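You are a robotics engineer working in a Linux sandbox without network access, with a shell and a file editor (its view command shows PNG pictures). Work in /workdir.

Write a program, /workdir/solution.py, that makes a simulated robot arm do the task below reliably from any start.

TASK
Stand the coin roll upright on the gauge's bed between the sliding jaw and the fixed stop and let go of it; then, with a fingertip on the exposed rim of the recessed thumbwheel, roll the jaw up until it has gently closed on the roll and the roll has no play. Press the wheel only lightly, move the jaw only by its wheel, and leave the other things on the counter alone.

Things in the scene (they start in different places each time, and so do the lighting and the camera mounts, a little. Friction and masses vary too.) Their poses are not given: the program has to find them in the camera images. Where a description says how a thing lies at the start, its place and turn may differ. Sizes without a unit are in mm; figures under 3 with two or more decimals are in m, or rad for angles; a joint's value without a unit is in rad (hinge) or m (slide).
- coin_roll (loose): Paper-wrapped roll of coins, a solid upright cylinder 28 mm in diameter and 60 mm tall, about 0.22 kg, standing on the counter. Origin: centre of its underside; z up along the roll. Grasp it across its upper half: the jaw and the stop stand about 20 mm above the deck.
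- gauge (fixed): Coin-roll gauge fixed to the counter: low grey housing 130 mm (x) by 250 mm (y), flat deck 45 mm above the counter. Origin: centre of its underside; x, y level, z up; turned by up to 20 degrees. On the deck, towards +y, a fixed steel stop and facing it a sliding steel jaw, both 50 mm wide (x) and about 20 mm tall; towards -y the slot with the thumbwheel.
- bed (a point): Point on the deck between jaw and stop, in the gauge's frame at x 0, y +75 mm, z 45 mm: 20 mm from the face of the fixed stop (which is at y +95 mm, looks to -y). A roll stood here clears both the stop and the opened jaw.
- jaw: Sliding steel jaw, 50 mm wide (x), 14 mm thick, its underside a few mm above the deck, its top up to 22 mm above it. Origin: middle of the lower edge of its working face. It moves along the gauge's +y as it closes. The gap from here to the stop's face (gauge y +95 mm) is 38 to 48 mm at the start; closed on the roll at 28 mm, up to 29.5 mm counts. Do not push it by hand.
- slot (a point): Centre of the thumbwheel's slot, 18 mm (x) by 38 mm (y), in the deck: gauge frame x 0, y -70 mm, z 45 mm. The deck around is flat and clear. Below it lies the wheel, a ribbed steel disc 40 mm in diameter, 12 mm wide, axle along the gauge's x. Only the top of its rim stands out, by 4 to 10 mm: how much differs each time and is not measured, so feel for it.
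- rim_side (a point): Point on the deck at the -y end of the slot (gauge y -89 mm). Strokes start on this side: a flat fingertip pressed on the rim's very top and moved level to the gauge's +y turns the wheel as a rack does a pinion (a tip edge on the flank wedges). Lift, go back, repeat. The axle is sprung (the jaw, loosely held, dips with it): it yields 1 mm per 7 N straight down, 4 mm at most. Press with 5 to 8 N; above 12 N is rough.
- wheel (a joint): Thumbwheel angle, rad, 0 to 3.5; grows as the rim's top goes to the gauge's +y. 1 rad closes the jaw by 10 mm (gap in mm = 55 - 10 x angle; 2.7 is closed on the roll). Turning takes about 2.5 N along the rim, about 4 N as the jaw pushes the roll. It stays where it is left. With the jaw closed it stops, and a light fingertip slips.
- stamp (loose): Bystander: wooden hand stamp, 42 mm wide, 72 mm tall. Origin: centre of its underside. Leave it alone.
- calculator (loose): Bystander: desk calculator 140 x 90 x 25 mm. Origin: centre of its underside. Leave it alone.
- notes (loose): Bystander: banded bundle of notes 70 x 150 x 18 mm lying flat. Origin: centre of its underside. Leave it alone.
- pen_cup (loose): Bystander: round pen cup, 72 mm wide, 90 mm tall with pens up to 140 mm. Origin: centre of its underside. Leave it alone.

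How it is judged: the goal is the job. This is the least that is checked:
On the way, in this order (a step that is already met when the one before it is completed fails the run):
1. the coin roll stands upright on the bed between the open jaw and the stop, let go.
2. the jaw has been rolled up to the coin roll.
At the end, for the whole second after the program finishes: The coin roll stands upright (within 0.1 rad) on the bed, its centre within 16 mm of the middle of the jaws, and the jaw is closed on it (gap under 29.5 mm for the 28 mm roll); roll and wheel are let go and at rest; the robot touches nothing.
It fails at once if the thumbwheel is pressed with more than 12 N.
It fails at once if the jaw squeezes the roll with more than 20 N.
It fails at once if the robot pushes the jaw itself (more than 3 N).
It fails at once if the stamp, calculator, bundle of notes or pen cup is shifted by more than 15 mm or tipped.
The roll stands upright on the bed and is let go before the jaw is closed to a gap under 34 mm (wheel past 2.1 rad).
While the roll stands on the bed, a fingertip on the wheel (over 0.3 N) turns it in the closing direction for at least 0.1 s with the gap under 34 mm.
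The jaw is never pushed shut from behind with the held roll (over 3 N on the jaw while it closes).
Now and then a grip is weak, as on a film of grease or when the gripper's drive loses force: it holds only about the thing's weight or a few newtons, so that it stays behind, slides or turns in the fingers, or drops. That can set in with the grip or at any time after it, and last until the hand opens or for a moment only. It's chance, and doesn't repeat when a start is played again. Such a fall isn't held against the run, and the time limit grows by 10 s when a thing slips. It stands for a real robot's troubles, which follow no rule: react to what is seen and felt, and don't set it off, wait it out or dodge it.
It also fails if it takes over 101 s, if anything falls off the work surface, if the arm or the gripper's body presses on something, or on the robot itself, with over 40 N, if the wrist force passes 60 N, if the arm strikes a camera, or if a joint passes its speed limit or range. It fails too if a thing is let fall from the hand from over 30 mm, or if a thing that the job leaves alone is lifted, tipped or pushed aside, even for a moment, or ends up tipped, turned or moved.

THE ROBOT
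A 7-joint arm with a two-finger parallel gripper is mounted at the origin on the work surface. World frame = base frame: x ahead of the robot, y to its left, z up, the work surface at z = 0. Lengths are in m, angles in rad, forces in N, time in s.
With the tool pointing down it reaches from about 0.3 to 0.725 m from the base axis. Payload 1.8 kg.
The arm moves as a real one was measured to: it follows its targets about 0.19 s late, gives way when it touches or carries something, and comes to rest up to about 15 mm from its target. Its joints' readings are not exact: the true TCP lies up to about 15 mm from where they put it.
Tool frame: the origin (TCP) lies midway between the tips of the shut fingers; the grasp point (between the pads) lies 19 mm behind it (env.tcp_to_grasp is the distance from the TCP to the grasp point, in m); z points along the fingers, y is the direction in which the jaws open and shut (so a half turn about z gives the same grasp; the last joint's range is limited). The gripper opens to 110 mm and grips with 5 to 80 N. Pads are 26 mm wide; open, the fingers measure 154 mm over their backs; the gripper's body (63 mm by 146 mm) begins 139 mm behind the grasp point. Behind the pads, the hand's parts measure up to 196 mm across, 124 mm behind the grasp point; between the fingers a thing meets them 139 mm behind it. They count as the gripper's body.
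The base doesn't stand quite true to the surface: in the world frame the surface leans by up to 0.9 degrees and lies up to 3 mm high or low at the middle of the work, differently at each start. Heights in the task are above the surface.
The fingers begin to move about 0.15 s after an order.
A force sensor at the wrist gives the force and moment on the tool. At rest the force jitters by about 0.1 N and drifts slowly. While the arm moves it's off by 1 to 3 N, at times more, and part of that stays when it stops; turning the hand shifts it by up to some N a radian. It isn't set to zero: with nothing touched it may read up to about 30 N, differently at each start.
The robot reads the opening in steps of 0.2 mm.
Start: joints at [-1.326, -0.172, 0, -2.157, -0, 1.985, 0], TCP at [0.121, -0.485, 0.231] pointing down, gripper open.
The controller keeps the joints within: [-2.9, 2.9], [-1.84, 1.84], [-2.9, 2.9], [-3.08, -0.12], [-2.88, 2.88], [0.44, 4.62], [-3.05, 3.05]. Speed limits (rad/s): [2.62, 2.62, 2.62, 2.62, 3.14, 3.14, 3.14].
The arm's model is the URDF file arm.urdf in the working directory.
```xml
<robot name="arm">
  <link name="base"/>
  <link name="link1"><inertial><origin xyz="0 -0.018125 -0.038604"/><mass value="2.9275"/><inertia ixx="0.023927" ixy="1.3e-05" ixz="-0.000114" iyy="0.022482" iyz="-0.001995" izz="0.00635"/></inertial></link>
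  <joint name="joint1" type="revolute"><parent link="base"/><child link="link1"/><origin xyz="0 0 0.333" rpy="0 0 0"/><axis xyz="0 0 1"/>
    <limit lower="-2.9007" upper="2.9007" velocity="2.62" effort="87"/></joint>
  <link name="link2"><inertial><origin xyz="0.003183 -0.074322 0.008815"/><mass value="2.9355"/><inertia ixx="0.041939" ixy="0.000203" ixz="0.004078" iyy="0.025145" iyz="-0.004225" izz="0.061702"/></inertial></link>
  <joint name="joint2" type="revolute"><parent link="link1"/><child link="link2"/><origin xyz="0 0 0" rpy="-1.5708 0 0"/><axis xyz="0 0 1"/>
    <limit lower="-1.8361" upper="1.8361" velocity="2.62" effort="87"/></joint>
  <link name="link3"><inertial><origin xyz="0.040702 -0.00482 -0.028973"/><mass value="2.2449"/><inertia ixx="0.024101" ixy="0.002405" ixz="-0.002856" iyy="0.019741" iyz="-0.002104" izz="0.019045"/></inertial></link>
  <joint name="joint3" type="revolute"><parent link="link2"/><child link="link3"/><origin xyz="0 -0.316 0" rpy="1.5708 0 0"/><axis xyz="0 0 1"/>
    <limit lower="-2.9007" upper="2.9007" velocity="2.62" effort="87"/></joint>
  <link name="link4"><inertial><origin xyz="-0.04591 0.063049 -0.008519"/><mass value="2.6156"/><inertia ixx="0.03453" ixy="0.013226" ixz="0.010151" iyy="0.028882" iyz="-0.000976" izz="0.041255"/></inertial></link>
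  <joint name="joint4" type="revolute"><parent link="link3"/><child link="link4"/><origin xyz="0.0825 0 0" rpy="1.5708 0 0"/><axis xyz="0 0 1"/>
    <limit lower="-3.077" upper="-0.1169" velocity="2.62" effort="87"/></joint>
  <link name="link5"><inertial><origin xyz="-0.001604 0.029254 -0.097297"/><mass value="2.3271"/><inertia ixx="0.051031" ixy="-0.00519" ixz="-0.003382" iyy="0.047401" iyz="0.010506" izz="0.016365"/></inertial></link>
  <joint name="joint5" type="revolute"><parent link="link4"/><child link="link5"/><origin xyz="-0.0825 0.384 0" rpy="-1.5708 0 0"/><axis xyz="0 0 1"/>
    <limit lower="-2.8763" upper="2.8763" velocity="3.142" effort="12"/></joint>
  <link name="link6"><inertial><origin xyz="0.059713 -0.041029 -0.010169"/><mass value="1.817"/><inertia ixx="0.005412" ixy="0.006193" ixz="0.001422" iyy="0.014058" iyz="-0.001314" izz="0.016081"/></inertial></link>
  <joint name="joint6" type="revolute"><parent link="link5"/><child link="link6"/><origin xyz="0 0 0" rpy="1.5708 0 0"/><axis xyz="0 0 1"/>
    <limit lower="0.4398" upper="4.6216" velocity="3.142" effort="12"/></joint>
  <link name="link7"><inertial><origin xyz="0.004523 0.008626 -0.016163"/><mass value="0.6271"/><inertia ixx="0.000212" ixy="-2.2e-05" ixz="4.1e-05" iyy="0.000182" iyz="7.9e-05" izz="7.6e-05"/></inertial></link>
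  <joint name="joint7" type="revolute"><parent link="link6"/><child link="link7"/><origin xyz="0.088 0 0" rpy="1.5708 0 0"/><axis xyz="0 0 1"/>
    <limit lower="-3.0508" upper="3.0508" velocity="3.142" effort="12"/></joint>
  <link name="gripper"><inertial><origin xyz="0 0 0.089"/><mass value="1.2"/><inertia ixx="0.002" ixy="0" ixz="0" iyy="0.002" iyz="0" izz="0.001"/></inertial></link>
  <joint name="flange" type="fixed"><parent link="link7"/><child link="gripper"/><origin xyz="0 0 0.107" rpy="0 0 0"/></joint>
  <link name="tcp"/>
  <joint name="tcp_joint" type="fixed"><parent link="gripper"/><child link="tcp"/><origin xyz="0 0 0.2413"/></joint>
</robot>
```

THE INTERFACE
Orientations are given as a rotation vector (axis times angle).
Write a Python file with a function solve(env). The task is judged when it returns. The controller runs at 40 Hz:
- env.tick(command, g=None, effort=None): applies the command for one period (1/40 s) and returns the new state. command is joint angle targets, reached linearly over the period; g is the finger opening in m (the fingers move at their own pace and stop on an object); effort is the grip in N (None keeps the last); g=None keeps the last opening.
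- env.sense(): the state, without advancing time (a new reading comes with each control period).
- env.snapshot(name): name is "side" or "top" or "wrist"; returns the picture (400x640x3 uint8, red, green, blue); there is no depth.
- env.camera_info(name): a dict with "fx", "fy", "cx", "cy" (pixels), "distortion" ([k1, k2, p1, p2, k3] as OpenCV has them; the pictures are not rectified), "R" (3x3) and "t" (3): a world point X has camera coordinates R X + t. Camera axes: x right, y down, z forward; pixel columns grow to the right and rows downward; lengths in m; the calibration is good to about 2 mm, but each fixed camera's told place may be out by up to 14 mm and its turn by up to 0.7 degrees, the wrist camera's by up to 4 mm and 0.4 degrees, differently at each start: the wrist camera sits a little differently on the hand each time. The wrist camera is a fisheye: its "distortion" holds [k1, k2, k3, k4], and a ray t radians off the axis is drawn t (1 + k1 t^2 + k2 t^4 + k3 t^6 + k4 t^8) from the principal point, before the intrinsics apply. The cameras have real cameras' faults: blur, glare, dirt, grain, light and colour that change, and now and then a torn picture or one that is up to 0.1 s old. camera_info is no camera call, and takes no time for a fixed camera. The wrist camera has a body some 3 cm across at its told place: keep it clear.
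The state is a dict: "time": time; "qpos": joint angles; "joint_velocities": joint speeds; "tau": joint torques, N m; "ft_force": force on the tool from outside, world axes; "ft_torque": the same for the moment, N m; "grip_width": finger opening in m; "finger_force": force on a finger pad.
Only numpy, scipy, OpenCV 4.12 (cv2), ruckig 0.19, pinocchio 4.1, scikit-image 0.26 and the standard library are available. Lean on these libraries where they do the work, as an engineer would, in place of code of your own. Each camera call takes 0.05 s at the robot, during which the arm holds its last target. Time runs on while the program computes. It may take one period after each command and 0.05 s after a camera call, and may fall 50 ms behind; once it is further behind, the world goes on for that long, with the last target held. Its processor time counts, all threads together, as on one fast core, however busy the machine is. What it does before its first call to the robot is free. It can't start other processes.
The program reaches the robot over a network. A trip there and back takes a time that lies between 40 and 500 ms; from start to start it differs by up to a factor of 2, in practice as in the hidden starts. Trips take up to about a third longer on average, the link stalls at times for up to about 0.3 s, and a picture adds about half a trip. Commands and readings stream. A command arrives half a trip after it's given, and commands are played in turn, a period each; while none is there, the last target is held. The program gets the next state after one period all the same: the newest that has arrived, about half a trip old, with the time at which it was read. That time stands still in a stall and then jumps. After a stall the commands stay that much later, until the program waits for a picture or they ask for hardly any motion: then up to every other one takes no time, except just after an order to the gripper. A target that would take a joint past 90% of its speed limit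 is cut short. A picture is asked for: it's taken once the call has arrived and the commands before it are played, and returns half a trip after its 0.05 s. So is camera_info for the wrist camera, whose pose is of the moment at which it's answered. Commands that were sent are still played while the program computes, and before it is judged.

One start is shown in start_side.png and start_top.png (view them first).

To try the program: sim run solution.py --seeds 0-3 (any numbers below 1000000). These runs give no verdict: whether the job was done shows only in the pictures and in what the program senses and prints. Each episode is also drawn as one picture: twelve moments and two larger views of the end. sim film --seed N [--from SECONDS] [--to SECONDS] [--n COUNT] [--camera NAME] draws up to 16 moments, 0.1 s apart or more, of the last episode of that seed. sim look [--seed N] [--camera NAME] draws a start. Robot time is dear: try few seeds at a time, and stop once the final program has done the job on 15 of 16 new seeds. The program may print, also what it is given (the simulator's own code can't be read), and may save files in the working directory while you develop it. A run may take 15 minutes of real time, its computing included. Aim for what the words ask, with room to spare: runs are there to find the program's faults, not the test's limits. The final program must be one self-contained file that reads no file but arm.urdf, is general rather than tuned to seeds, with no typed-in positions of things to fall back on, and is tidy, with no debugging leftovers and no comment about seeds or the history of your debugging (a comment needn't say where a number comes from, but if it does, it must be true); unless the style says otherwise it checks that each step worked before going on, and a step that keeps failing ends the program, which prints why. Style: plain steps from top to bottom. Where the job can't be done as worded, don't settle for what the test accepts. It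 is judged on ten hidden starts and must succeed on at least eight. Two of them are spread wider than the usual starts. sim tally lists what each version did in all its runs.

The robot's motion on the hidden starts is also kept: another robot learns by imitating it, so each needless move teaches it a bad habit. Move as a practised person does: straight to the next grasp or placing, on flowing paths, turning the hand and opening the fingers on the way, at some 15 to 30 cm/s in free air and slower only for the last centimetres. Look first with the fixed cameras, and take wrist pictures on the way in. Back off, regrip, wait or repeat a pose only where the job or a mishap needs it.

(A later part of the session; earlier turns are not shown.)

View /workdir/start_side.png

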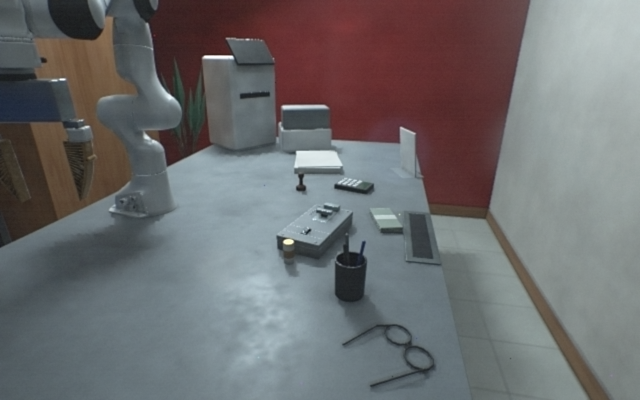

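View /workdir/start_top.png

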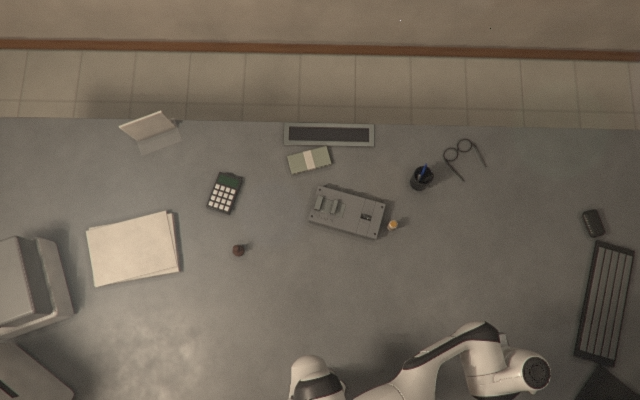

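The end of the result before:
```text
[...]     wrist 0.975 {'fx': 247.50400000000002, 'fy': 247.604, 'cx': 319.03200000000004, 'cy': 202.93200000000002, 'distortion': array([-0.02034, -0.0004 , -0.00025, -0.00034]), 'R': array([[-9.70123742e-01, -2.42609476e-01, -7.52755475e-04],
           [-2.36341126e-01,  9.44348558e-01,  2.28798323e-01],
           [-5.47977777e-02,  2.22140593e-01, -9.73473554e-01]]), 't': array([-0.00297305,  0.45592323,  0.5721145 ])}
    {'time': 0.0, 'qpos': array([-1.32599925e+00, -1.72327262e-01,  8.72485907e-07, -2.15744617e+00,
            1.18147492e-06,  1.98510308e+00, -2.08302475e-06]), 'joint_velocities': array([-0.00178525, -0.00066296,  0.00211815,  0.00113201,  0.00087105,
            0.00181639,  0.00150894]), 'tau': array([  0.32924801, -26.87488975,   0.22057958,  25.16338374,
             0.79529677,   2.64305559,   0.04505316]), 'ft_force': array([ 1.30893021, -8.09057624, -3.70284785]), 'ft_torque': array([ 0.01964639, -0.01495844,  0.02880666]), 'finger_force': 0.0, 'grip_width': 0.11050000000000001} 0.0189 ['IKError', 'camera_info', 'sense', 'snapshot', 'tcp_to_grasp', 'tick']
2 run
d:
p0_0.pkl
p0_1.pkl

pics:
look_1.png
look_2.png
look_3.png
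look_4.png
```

```bash
cd /workdir; cat > a.py <<'E'
import pickle,numpy as np,pinocchio as pin,cv2
np.set_printoptions(precision=4,suppress=True)
m=pin.buildModelFromUrdf('arm.urdf');d=m.createData();f=m.getFrameId('tcp')
for k in (0,1):
    o=pickle.load(open(f'd/p0_{k}.pkl','rb'))
    pin.framesForwardKinematics(m,d,o['s']['qpos']);T=d.oMf[f].homogeneous
    i=o['wrist_i'];C=np.eye(4);C[:3,:3]=i['R'];C[:3,3]=i['t']
    print(T,np.linalg.inv(C@T))
    for n in('top','side'): print(n,-o[n+'_i']['R'].T@o[n+'_i']['t'])
    cv2.imwrite(f'd/t{k}.png',cv2.resize(o['top'][100:320,180:500,::-1],None,fx=4,fy=4,interpolation=cv2.INTER_CUBIC))
E
python3 a.py; for s in 2 3 4 5 6 7 8 9 10 11 12 13; do sim look --seed $s --camera top; done
```

View /workdir/d/t1.png

```text
[[ 0.2424 -0.9702  0.      0.1211]
 [-0.9702 -0.2424  0.     -0.4849]
 [-0.     -0.     -1.      0.2311]
 [ 0.      0.      0.      1.    ]] [[ 0.0003 -0.9735 -0.2288  0.0749]
 [ 1.      0.0004 -0.0007  0.0032]
 [ 0.0007 -0.2288  0.9735 -0.2215]
 [ 0.      0.      0.      1.    ]]
top [ 0.2318 -0.0012  1.8151]
side [ 0.7913 -1.0472  0.4911]
[[ 0.2424 -0.9702  0.      0.1211]
 [-0.9702 -0.2424  0.     -0.4849]
 [-0.     -0.     -1.      0.2311]
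 [ 0.      0.      0.      1.    ]] [[ 0.0003 -0.9735 -0.2288  0.0749]
 [ 1.      0.0004 -0.0007  0.0032]
 [ 0.0007 -0.2288  0.9735 -0.2215]
 [ 0.      0.      0.      1.    ]]
top [ 0.2372 -0.0313  1.7987]
side [ 0.7855 -1.0651  0.4715]
picture: /workdir/pics/look_5.png
picture: /workdir/pics/look_6.png
picture: /workdir/pics/look_7.png
picture: /workdir/pics/look_8.png
picture: /workdir/pics/look_9.png
picture: /workdir/pics/look_10.png
picture: /workdir/pics/look_11.png
picture: /workdir/pics/look_12.png
picture: /workdir/pics/look_13.png
picture: /workdir/pics/look_14.png
picture: /workdir/pics/look_15.png
picture: /workdir/pics/look_16.png
```

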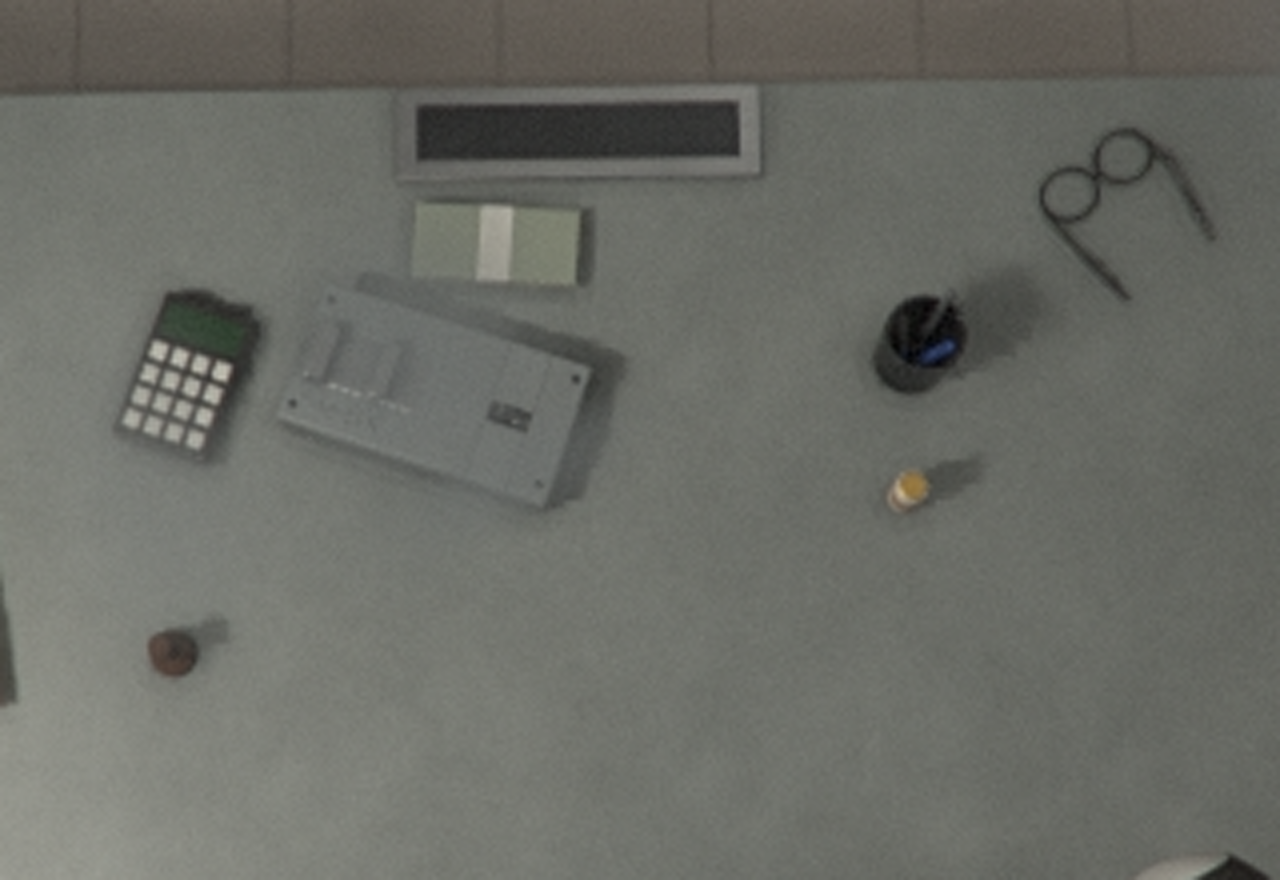

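```bash
cd /workdir; python3 -c "
import cv2,numpy as np
ims=[cv2.resize(cv2.imread(f'pics/look_{k}.png')[100:320,180:500],None,fx=1.8,fy=1.8,interpolation=cv2.INTER_CUBIC) for k in range(5,17)]
cv2.imwrite('d/m.png',np.vstack([np.hstack(ims[i:i+3]) for i in range(0,12,3)]))"
```

View /workdir/d/m.png

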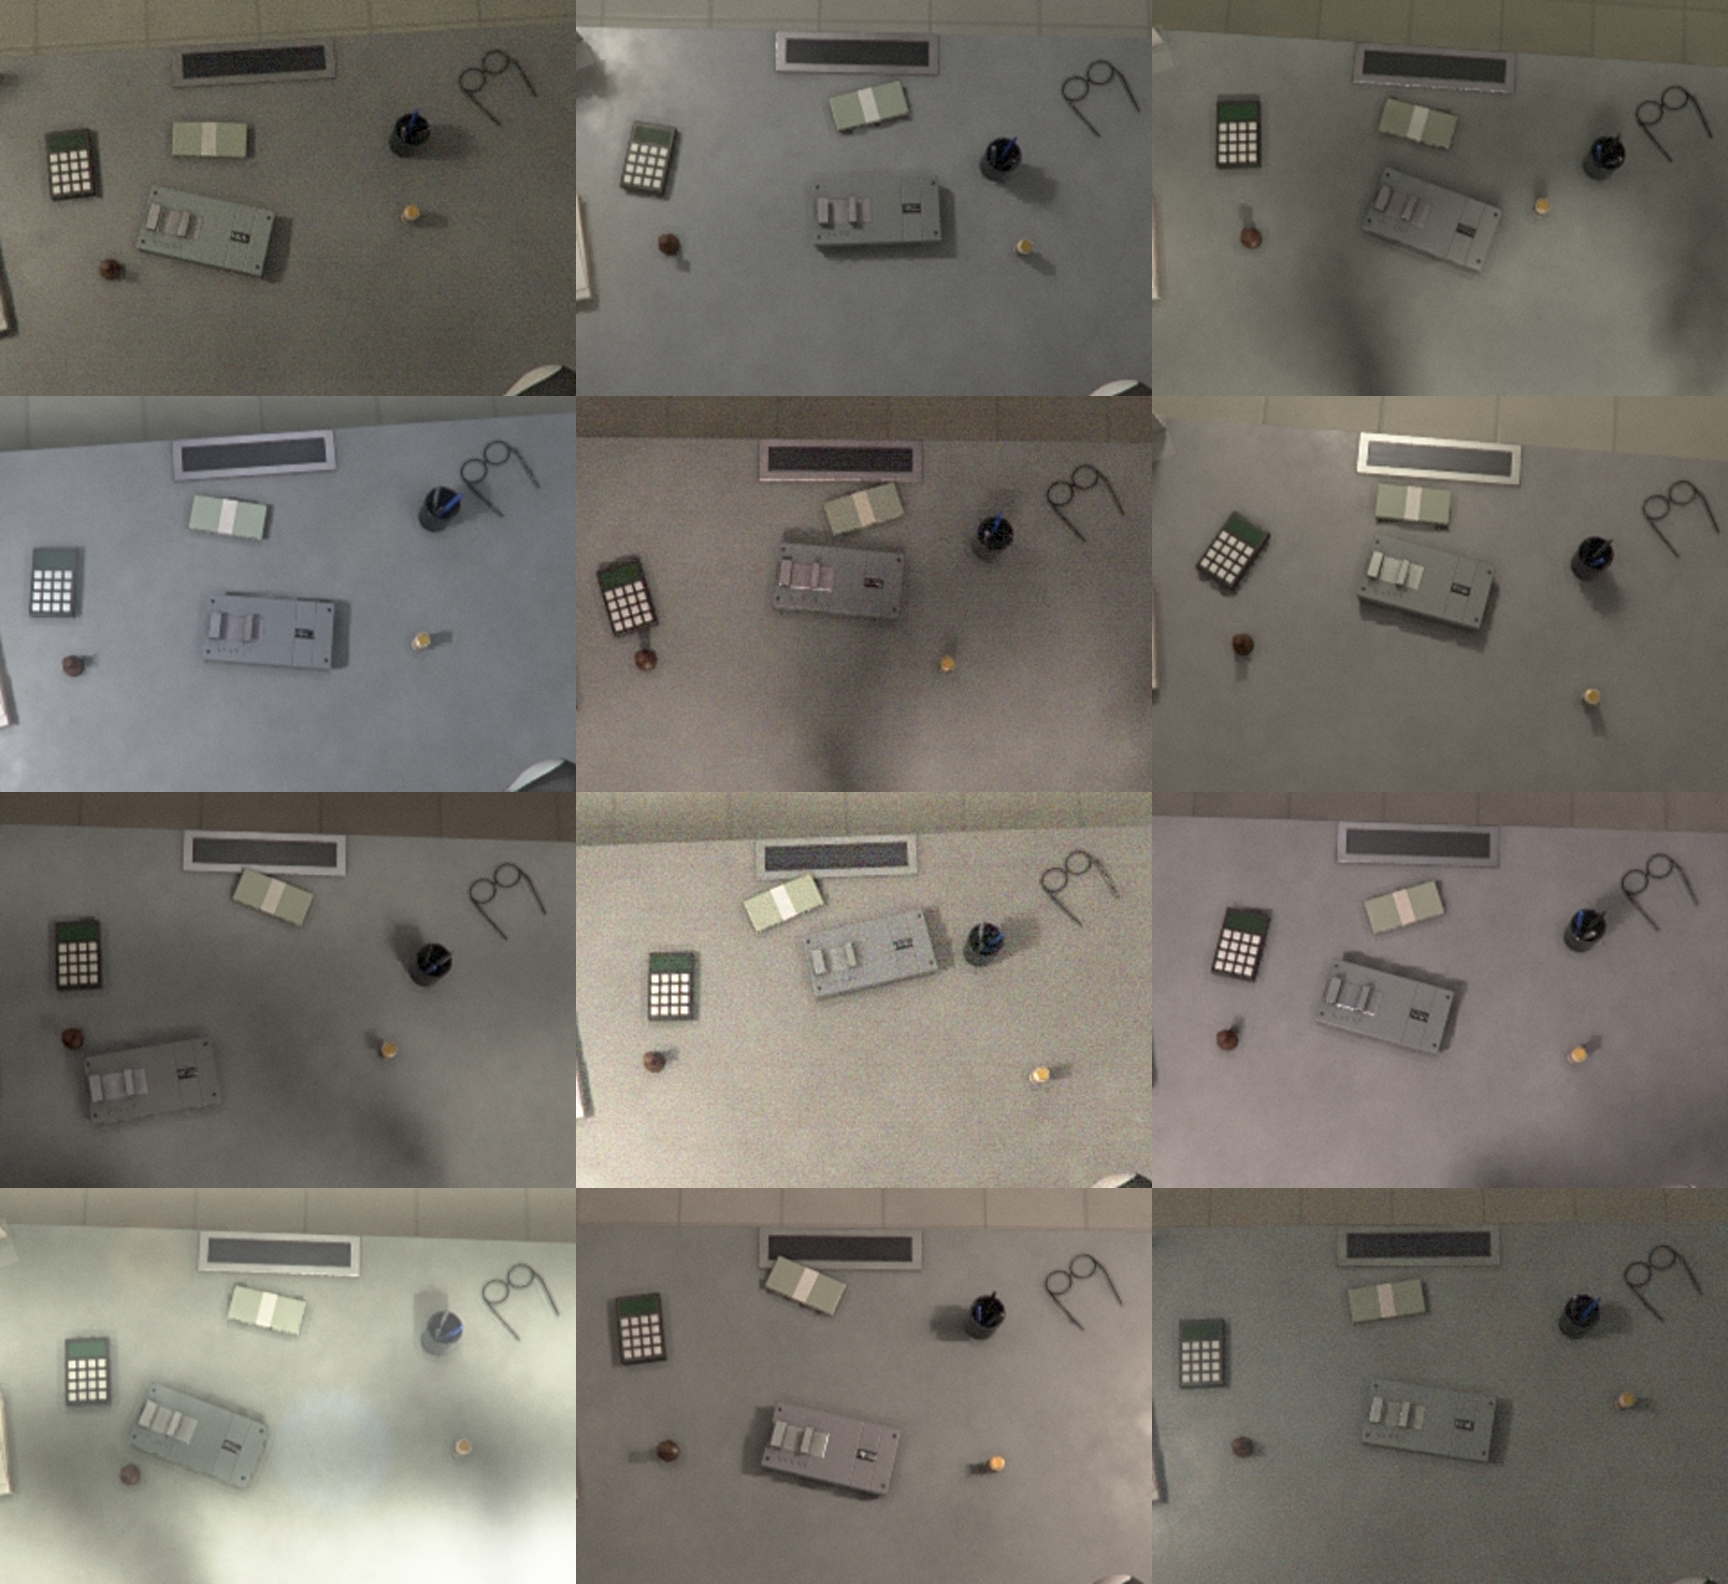

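```bash
cd /workdir; cat > lib.py <<'E'
import numpy as np, pickle, os, cv2, pinocchio as pin
np.set_printoptions(precision=4,suppress=True,linewidth=160)
M=pin.buildModelFromUrdf('arm.urdf');D=M.createData();F=M.getFrameId('tcp')
def fk(q):
    pin.framesForwardKinematics(M,D,np.asarray(q));return D.oMf[F].homogeneous.copy()
def down(yaw):
    c,s=np.cos(yaw),np.sin(yaw);return np.array([[c,s,0],[s,-c,0],[0,0,-1.]])
def ik(p,R,q):
    q=q.copy()
    for _ in range(20):
        T=fk(q);e=np.r_[p-T[:3,3],pin.log3(R@T[:3,:3].T)]
        if np.abs(e).max()<1e-6:break
        J=pin.computeFrameJacobian(M,D,q,F,pin.LOCAL_WORLD_ALIGNED);i=[0,1,3,4,5,6]
        q[i]+=np.linalg.solve(J[:,i],e)
    return q
def ray(i,u,z):
    K=np.array([[i['fx'],0,i['cx']],[0,i['fy'],i['cy']],[0,0,1]])
    n=cv2.undistortPoints(np.array([[u]],float),K,i['distortion'])[0,0]
    d=i['R'].T@np.r_[n,1];c=-i['R'].T@i['t'];return c+d*(z-c[2])/d[2]
class A:
    def __init__(s,env):
        s.e=env;s.s=env.sense();s.q=s.s['qpos'].copy();T=fk(s.q);s.p=T[:3,3];s.R=T[:3,:3];s.log=[];s.pics=[];s.tag=''
    def tick(s,p,R=None,**k):
        s.p=np.array(p);s.R=s.R if R is None else R;s.q=ik(s.p,s.R,s.q);s.s=s.e.tick(s.q,**k);s.log.append((s.tag,s.p.copy(),s.q.copy(),s.s))
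    def move(s,p,R=None,T=1.5,**k):
        p0,R0=s.p,s.R;w=pin.log3((R0 if R is None else R)@R0.T);n=int(T*40)
        for j in range(1,n+1):
            u=j/n;u=u**3*(10-15*u+6*u*u);s.tick(p0+(np.array(p)-p0)*u,pin.exp3(w*u)@R0,**k)
    def hold(s,T,**k):
        for _ in range(int(T*40)):s.tick(s.p,**k)
    def pic(s,n='wrist'):
        im=s.e.snapshot(n);st=s.e.sense();s.pics.append((n,im,s.e.camera_info(n),st))
    def save(s,f): pickle.dump((s.log,s.pics),open(f,'wb'))
E
cat lib.py > probe1.py; cat >> probe1.py <<'E'
def solve(env):
    a=A(env);a.pic('top');i=a.pics[0][2];a.pic('wrist')
    g=ray(i,(180+435/4,100+395/4),.045);r=ray(i,(180+911/4,100+488/4),.06);sl=ray(i,(180+509/4,100+416/4),.045)
    yaw=np.arctan2(*(g-sl)[[1,0]])-np.pi/2;print(g,r,yaw);R=down(yaw);ey=-R[:,1];ex=R[:,0]
    try:
        a.tag='go';a.move([r[0]-.03,r[1]-.05,.2],R,2.5,g=.07);a.move([r[0],r[1],.12],R,1);a.hold(1);a.pic()
        a.move([r[0],r[1],.085],R,.7);a.hold(.8);a.pic();a.pic('side')
        a.move([r[0],r[1],.15],R,.8)
        a.move(g+[0,0,.11],R,1.8,g=.028);a.hold(.8);a.pic()
        a.move(g+ey*.075+[0,0,.06],R,1.2);a.hold(.8);a.pic()
        a.move(sl+[0,0,.04],R,1.5,g=0);a.hold(.8);a.pic();a.pic('side')
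        a.move(g-ey*.02+[0,0,.03],R,1.);a.hold(1)
        f0=a.s['ft_force'].copy();a.tag='touch'
        for k in range(400):
            a.tick(a.p-[0,0,.008/40])
            if a.s['ft_force'][2]-f0[2]>7:break
        a.hold(1);a.pic();a.pic('side')
        a.tag='slide';a.move(a.p+ey*.015,T=1.5);a.hold(.7);a.move(a.p-ey*.015,T=1.5);a.hold(.7)
        a.tag='up';a.move(a.p+[0,0,.03],T=2);a.hold(.7)
        a.tag='turn';a.move(sl+[0,0,.04],down(yaw+np.pi/2),2.);a.hold(.8);a.pic();a.pic('side')
    finally: a.save('d/p1.pkl')
E
sim run probe1.py --seeds 1
cat > a.py <<'E'
from lib import *
log,pics=pickle.load(open('d/p1.pkl','rb'))
for k,(n,im,i,st) in enumerate(pics):
    print(k,n,st['time'],fk(st['qpos'])[:3,3],st['grip_width']);cv2.imwrite(f'd/q{k}.png',im[...,::-1])
w=[p[1][...,::-1] for p in pics if p[0]=='wrist']
cv2.imwrite('d/m.png',np.vstack([np.hstack(w[i:i+2]) for i in range(0,8,2)]))
E
python3 a.py; python3 -c "import matplotlib"
```

View /workdir/d/m.png

```text
seed 1: ran (43.2 s)
  peaks (forces smoothed over 0.04 s; joint_speed as a share of its limit): {'wrist_N': 4.7, 'joint_speed': 0.48}
  printed:
    [0.6361 0.1413 0.045 ] [ 0.5338 -0.2758  0.06  ] -0.31792756020293744
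seed 1 drawn, picture: /workdir/pics/film_3_1.png
1 run
0 top 0.2083 [ 0.1211 -0.4849  0.2311] 0.11050000000000001
1 wrist 0.5 [ 0.1211 -0.4849  0.2311] 0.11050000000000001
2 wrist 5.5083 [ 0.5308 -0.2746  0.1178] 0.07004
3 wrist 7.5 [ 0.5305 -0.2743  0.0837] 0.07004
4 side 7.975 [ 0.5305 -0.2743  0.0837] 0.07004
5 wrist 11.675 [0.6335 0.1398 0.1526] 0.028050000000000002
6 wrist 14.1167 [0.6515 0.2092 0.1041] 0.028050000000000002
7 wrist 16.875 [0.6156 0.0751 0.0805] 0.00051
8 side 17.325 [0.6156 0.0751 0.0805] 0.00051
9 wrist 30.6167 [0.628  0.1199 0.0032] 0.00051
10 side 31.1167 [0.628  0.1199 0.0032] 0.00051
11 wrist 41.3083 [0.6222 0.0779 0.0793] 0.00051
12 side 41.8167 [0.6222 0.0779 0.0793] 0.00051
Traceback (most recent call last):
  File "<string>", line 1, in <module>
    import matplotlib
ModuleNotFoundError: No module named 'matplotlib'
```

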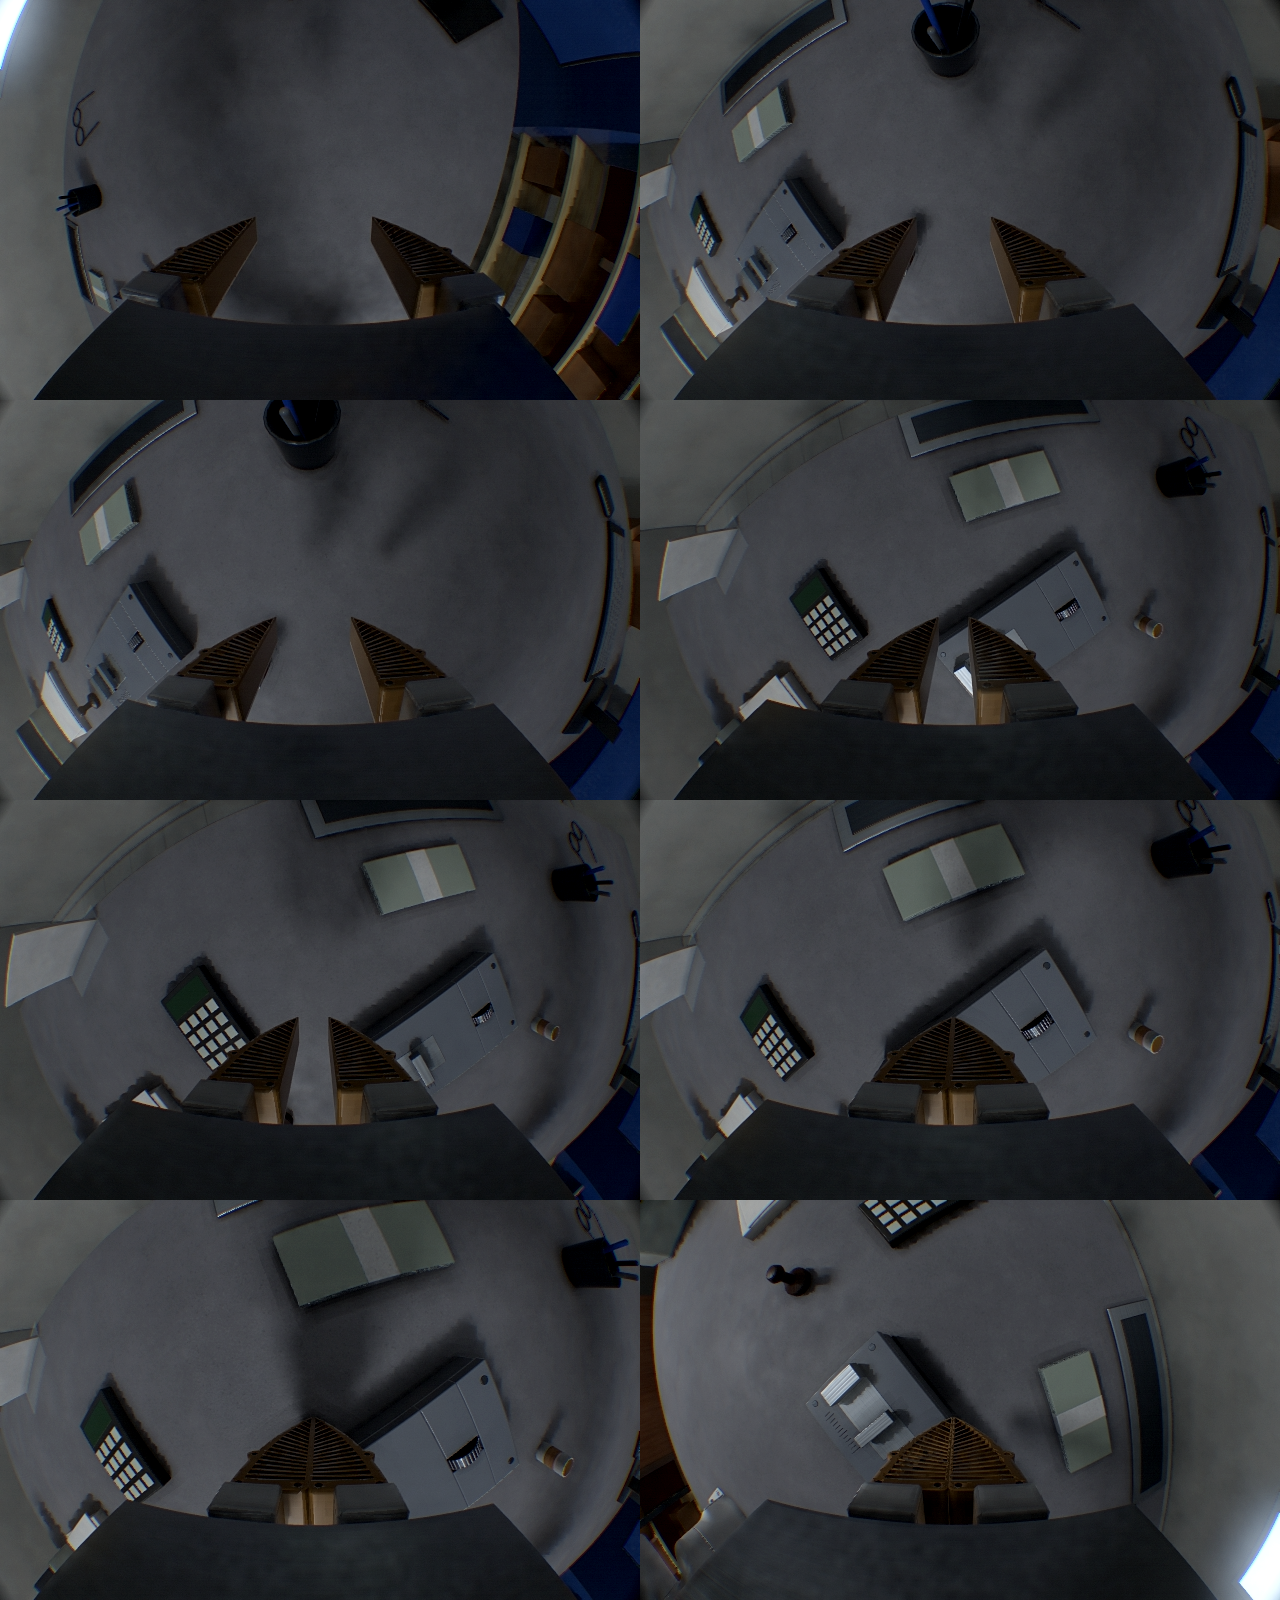

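```bash
cd /workdir; cat >> lib.py <<'E'
def plot(fn,t,panels,W=1500,H=220):
    out=[]
    for name,ys in panels:
        ys=np.array(ys,float).reshape(len(t),-1);im=np.full((H,W,3),255,np.uint8);lo,hi=np.nanmin(ys),np.nanmax(ys)+1e-9
        X=lambda v:(60+(v-t[0])/(t[-1]-t[0])*(W-70));Y=lambda v:H-15-(v-lo)/(hi-lo)*(H-30)
        for v in np.linspace(lo,hi,5):cv2.line(im,(60,int(Y(v))),(W,int(Y(v))),(220,)*3);cv2.putText(im,f'{v:.1f}',(0,int(Y(v))+4),0,.4,(0,0,0))
        for v in np.arange(np.ceil(t[0]),t[-1],1 if t[-1]-t[0]<35 else 2):cv2.line(im,(int(X(v)),0),(int(X(v)),H),(220,)*3);cv2.putText(im,f'{v:.0f}',(int(X(v)),H-2),0,.4,(0,0,0))
        for y,c in zip(ys.T,[(0,0,255),(0,160,0),(255,0,0),(0,0,0),(200,0,200),(0,180,180),(180,180,0)]):cv2.polylines(im,[np.c_[X(np.array(t)),Y(y)].astype(np.int32)],False,c,1,cv2.LINE_AA)
        cv2.putText(im,name,(70,14),0,.5,(0,0,0));out.append(im)
    cv2.imwrite(fn,np.vstack(out))
E
cat > a.py <<'E'
from lib import *
log,pics=pickle.load(open('d/p1.pkl','rb'))
t=np.array([l[3]['time'] for l in log]);pc=np.array([l[1] for l in log]);pm=np.array([fk(l[3]['qpos'])[:3,3] for l in log]);f=np.array([l[3]['ft_force'] for l in log])
dq=np.array([l[3]['qpos']-l[2] for l in log])
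plot('d/pl.png',t,[('cmd',pc*1e3),('err',np.clip((pm-pc)*1e3,-8,8)),('dq mrad',np.clip(dq*1e3,-12,12)),('f',f-f[0]),('z',np.clip(np.c_[pc[:,2],pm[:,2]]*1e3,-10,20))])
print(np.unique(np.round(np.diff(t),3),return_counts=True))
cv2.imwrite('d/m.png',np.vstack([np.hstack([cv2.resize(pics[k][1][40:280,220:460,::-1],None,fx=3,fy=3,interpolation=cv2.INTER_CUBIC) for k in(10,12)]),np.hstack([cv2.resize(np.clip(pics[k][1][120:360,200:440,::-1]*2.,0,255).astype(np.uint8),None,fx=3,fy=3,interpolation=cv2.INTER_CUBIC) for k in(3,11)])]))
E
python3 a.py
```

View /workdir/d/pl.png

View /workdir/d/m.png

```text
(array([0.   , 0.008, 0.017, 0.025, 0.033, 0.042, 0.05 , 0.058, 0.067, 0.075, 0.117, 0.15 , 0.275, 0.458, 0.483, 0.508, 0.775, 0.825, 0.833]), array([ 44,  66, 172, 973, 108,  45,  23,   9,  12,   2,   1,   1,   1,   1,   1,   1,   1,   1,   1]))
```

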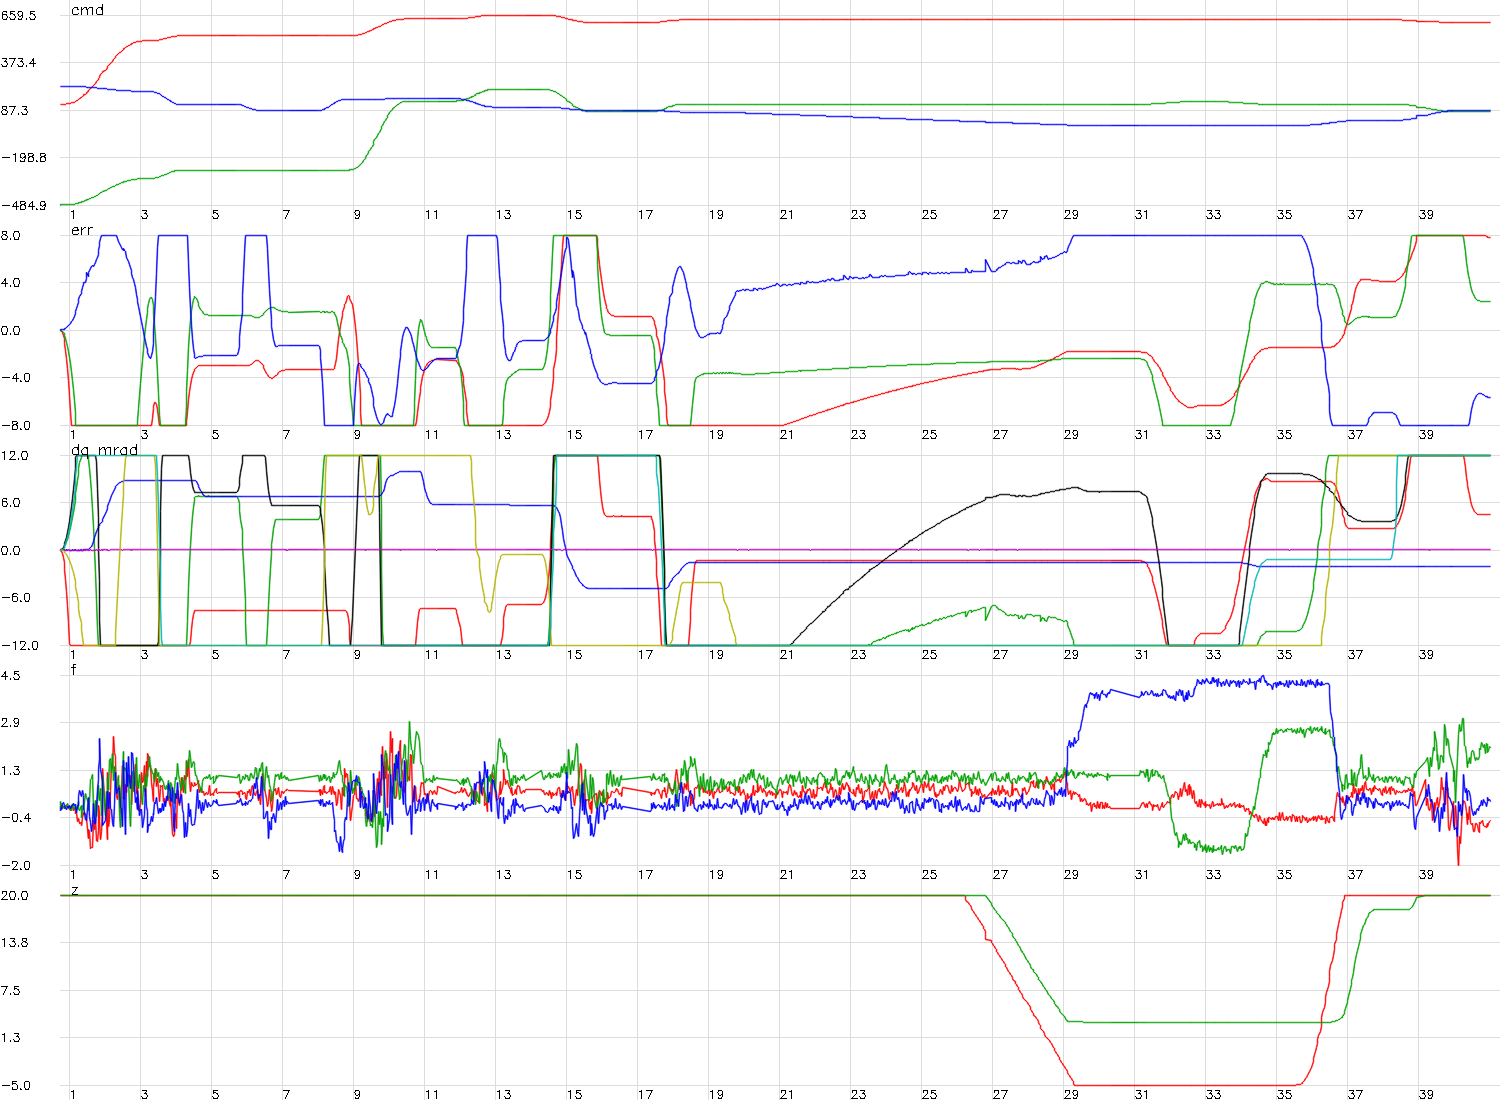

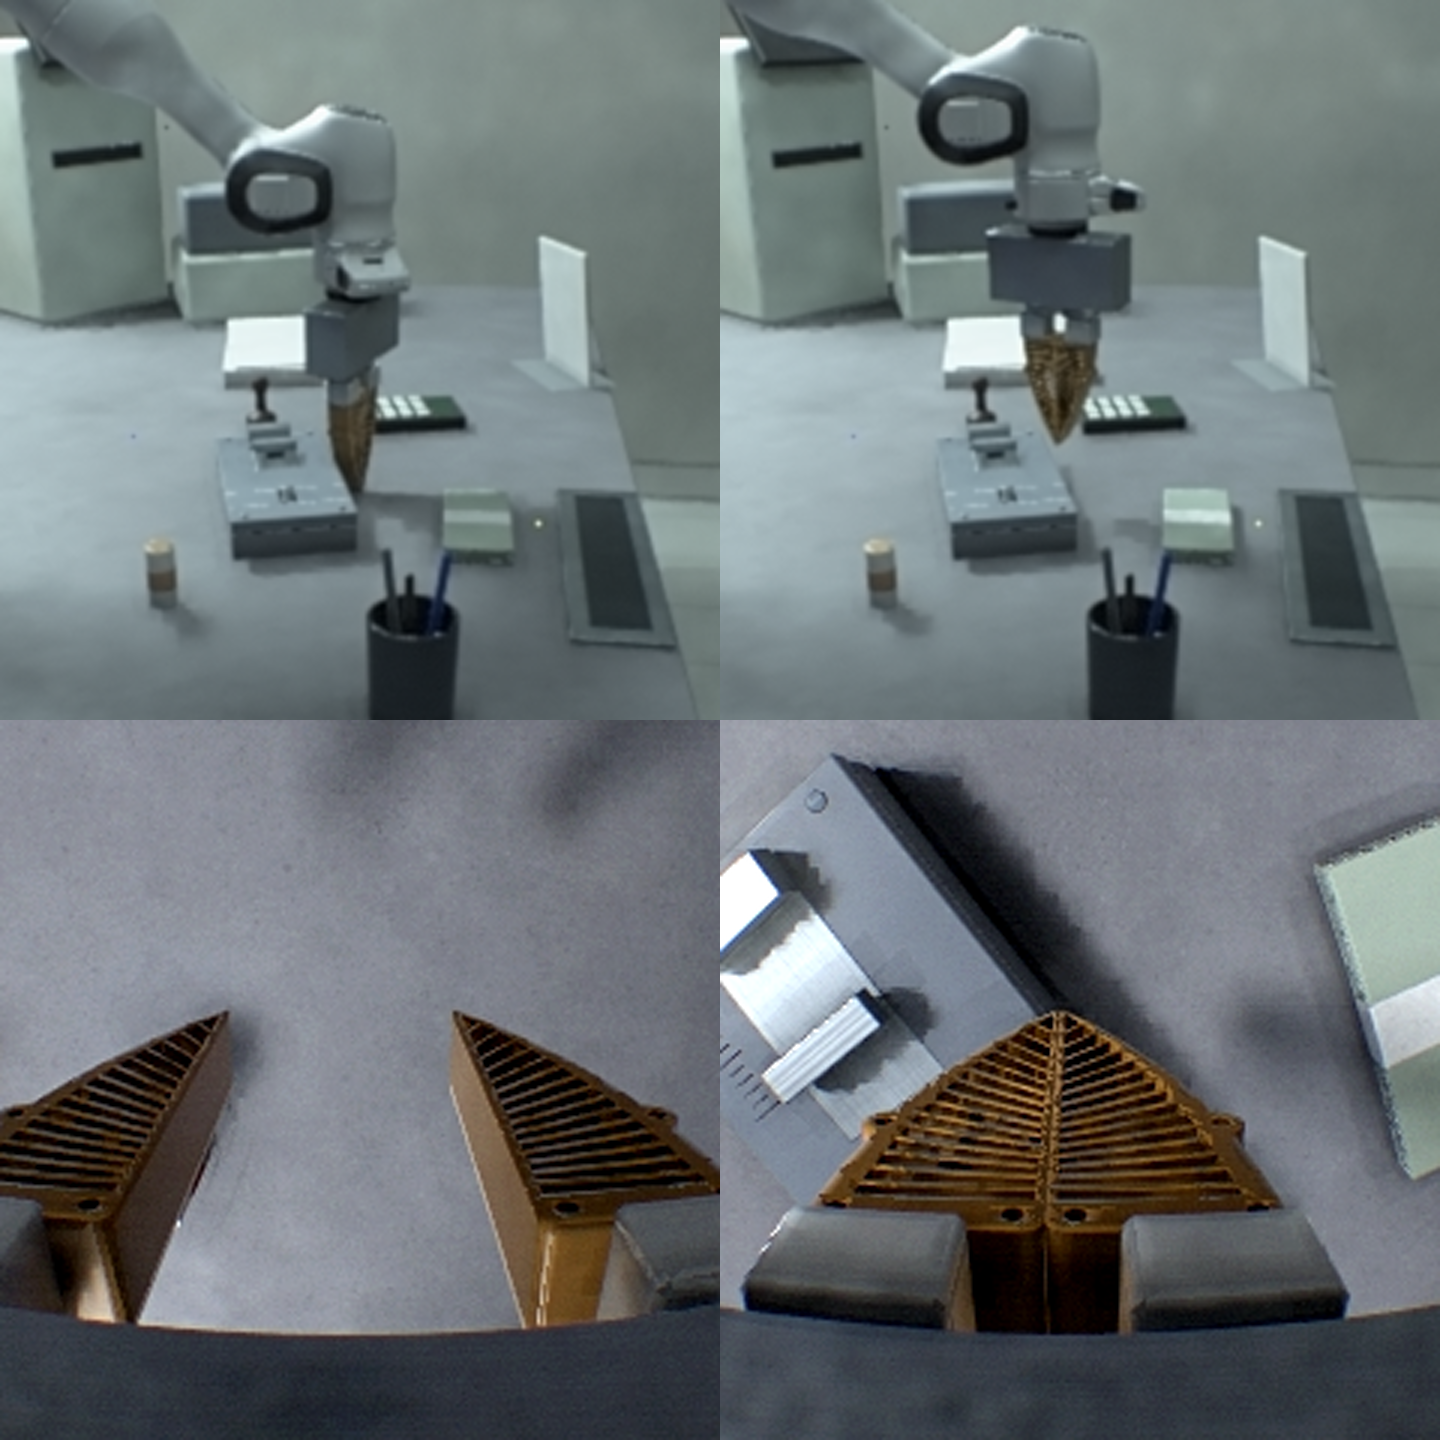

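```bash
cd /workdir; cat > a.py <<'E'
from lib import *
log,pics=pickle.load(open('d/p1.pkl','rb'))
t=np.array([l[3]['time'] for l in log]);qc=np.array([l[2] for l in log]);q=np.array([l[3]['qpos'] for l in log]);v=np.array([l[3]['joint_velocities'] for l in log]);tau=np.array([l[3]['tau'] for l in log])
g=np.array([pin.computeGeneralizedGravity(M,D,x).copy() for x in q])
plot('d/pl.png',t,[(f'j{j+1} err mrad, vel*200',np.c_[np.clip((qc-q)[:,j]*1e3,-50,50),np.clip(v[:,j]*200,-50,50),np.clip((tau-g)[:,j]*10,-50,50)]) for j in range(7)],H=230)
for k in range(0,40,2):print(t[k],qc[k,0]-qc[0,0],q[k,0]-qc[0,0],v[k,0])
E
python3 a.py
```

View /workdir/d/pl.png

```text
0.7333 0.0 -6.244322864334961e-06 0.0006393923294011008
0.775 0.00020348875467335326 -8.793127422412894e-06 -0.0004411356264362865
0.8333 0.000941718124882307 -1.2571331445387912e-05 0.0011976392647876798
0.8583 0.0025183767160401604 -2.7324692257746364e-06 0.0013977778251955187
0.9083 0.005195627283104853 -9.998368920127731e-06 -0.00033906219411285855
0.9833 0.009197255930237791 -9.890691058389578e-06 -0.0020159037395879554
1.025 0.014708864676882705 -9.991356334726476e-06 0.0005977442595051484
1.075 0.021882631820096865 -7.127312717347678e-06 0.0002726838047608559
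1.1333 0.030837576092670904 -1.1167712970161503e-05 8.759445881462071e-07
1.1833 0.04166122150266616 4.294199895094053e-05 0.004664887589523674
1.2333 0.054410495809078974 0.0005298544714615883 0.019201048997521834
1.2667 0.06911220971474319 0.0013745287150648267 0.033793574136991716
1.325 0.08576319207470706 0.004363632943428675 0.06939594719776762
1.3667 0.10433020786815983 0.007901838048828047 0.09980196521801812
1.4083 0.1247498326138834 0.012782974743224207 0.13571159393567114
1.4667 0.14692849384880313 0.021969962795865383 0.18303642708720086
1.5333 0.1707429107494014 0.035874658039823926 0.2373492515253641
1.5667 0.1960411602791563 0.04417413608878462 0.2621199132942104
1.6167 0.222644566989044 0.05822808696276205 0.29905224075300724
1.6833 0.25035055155242847 0.07952076266757424 0.32882824478351863
```

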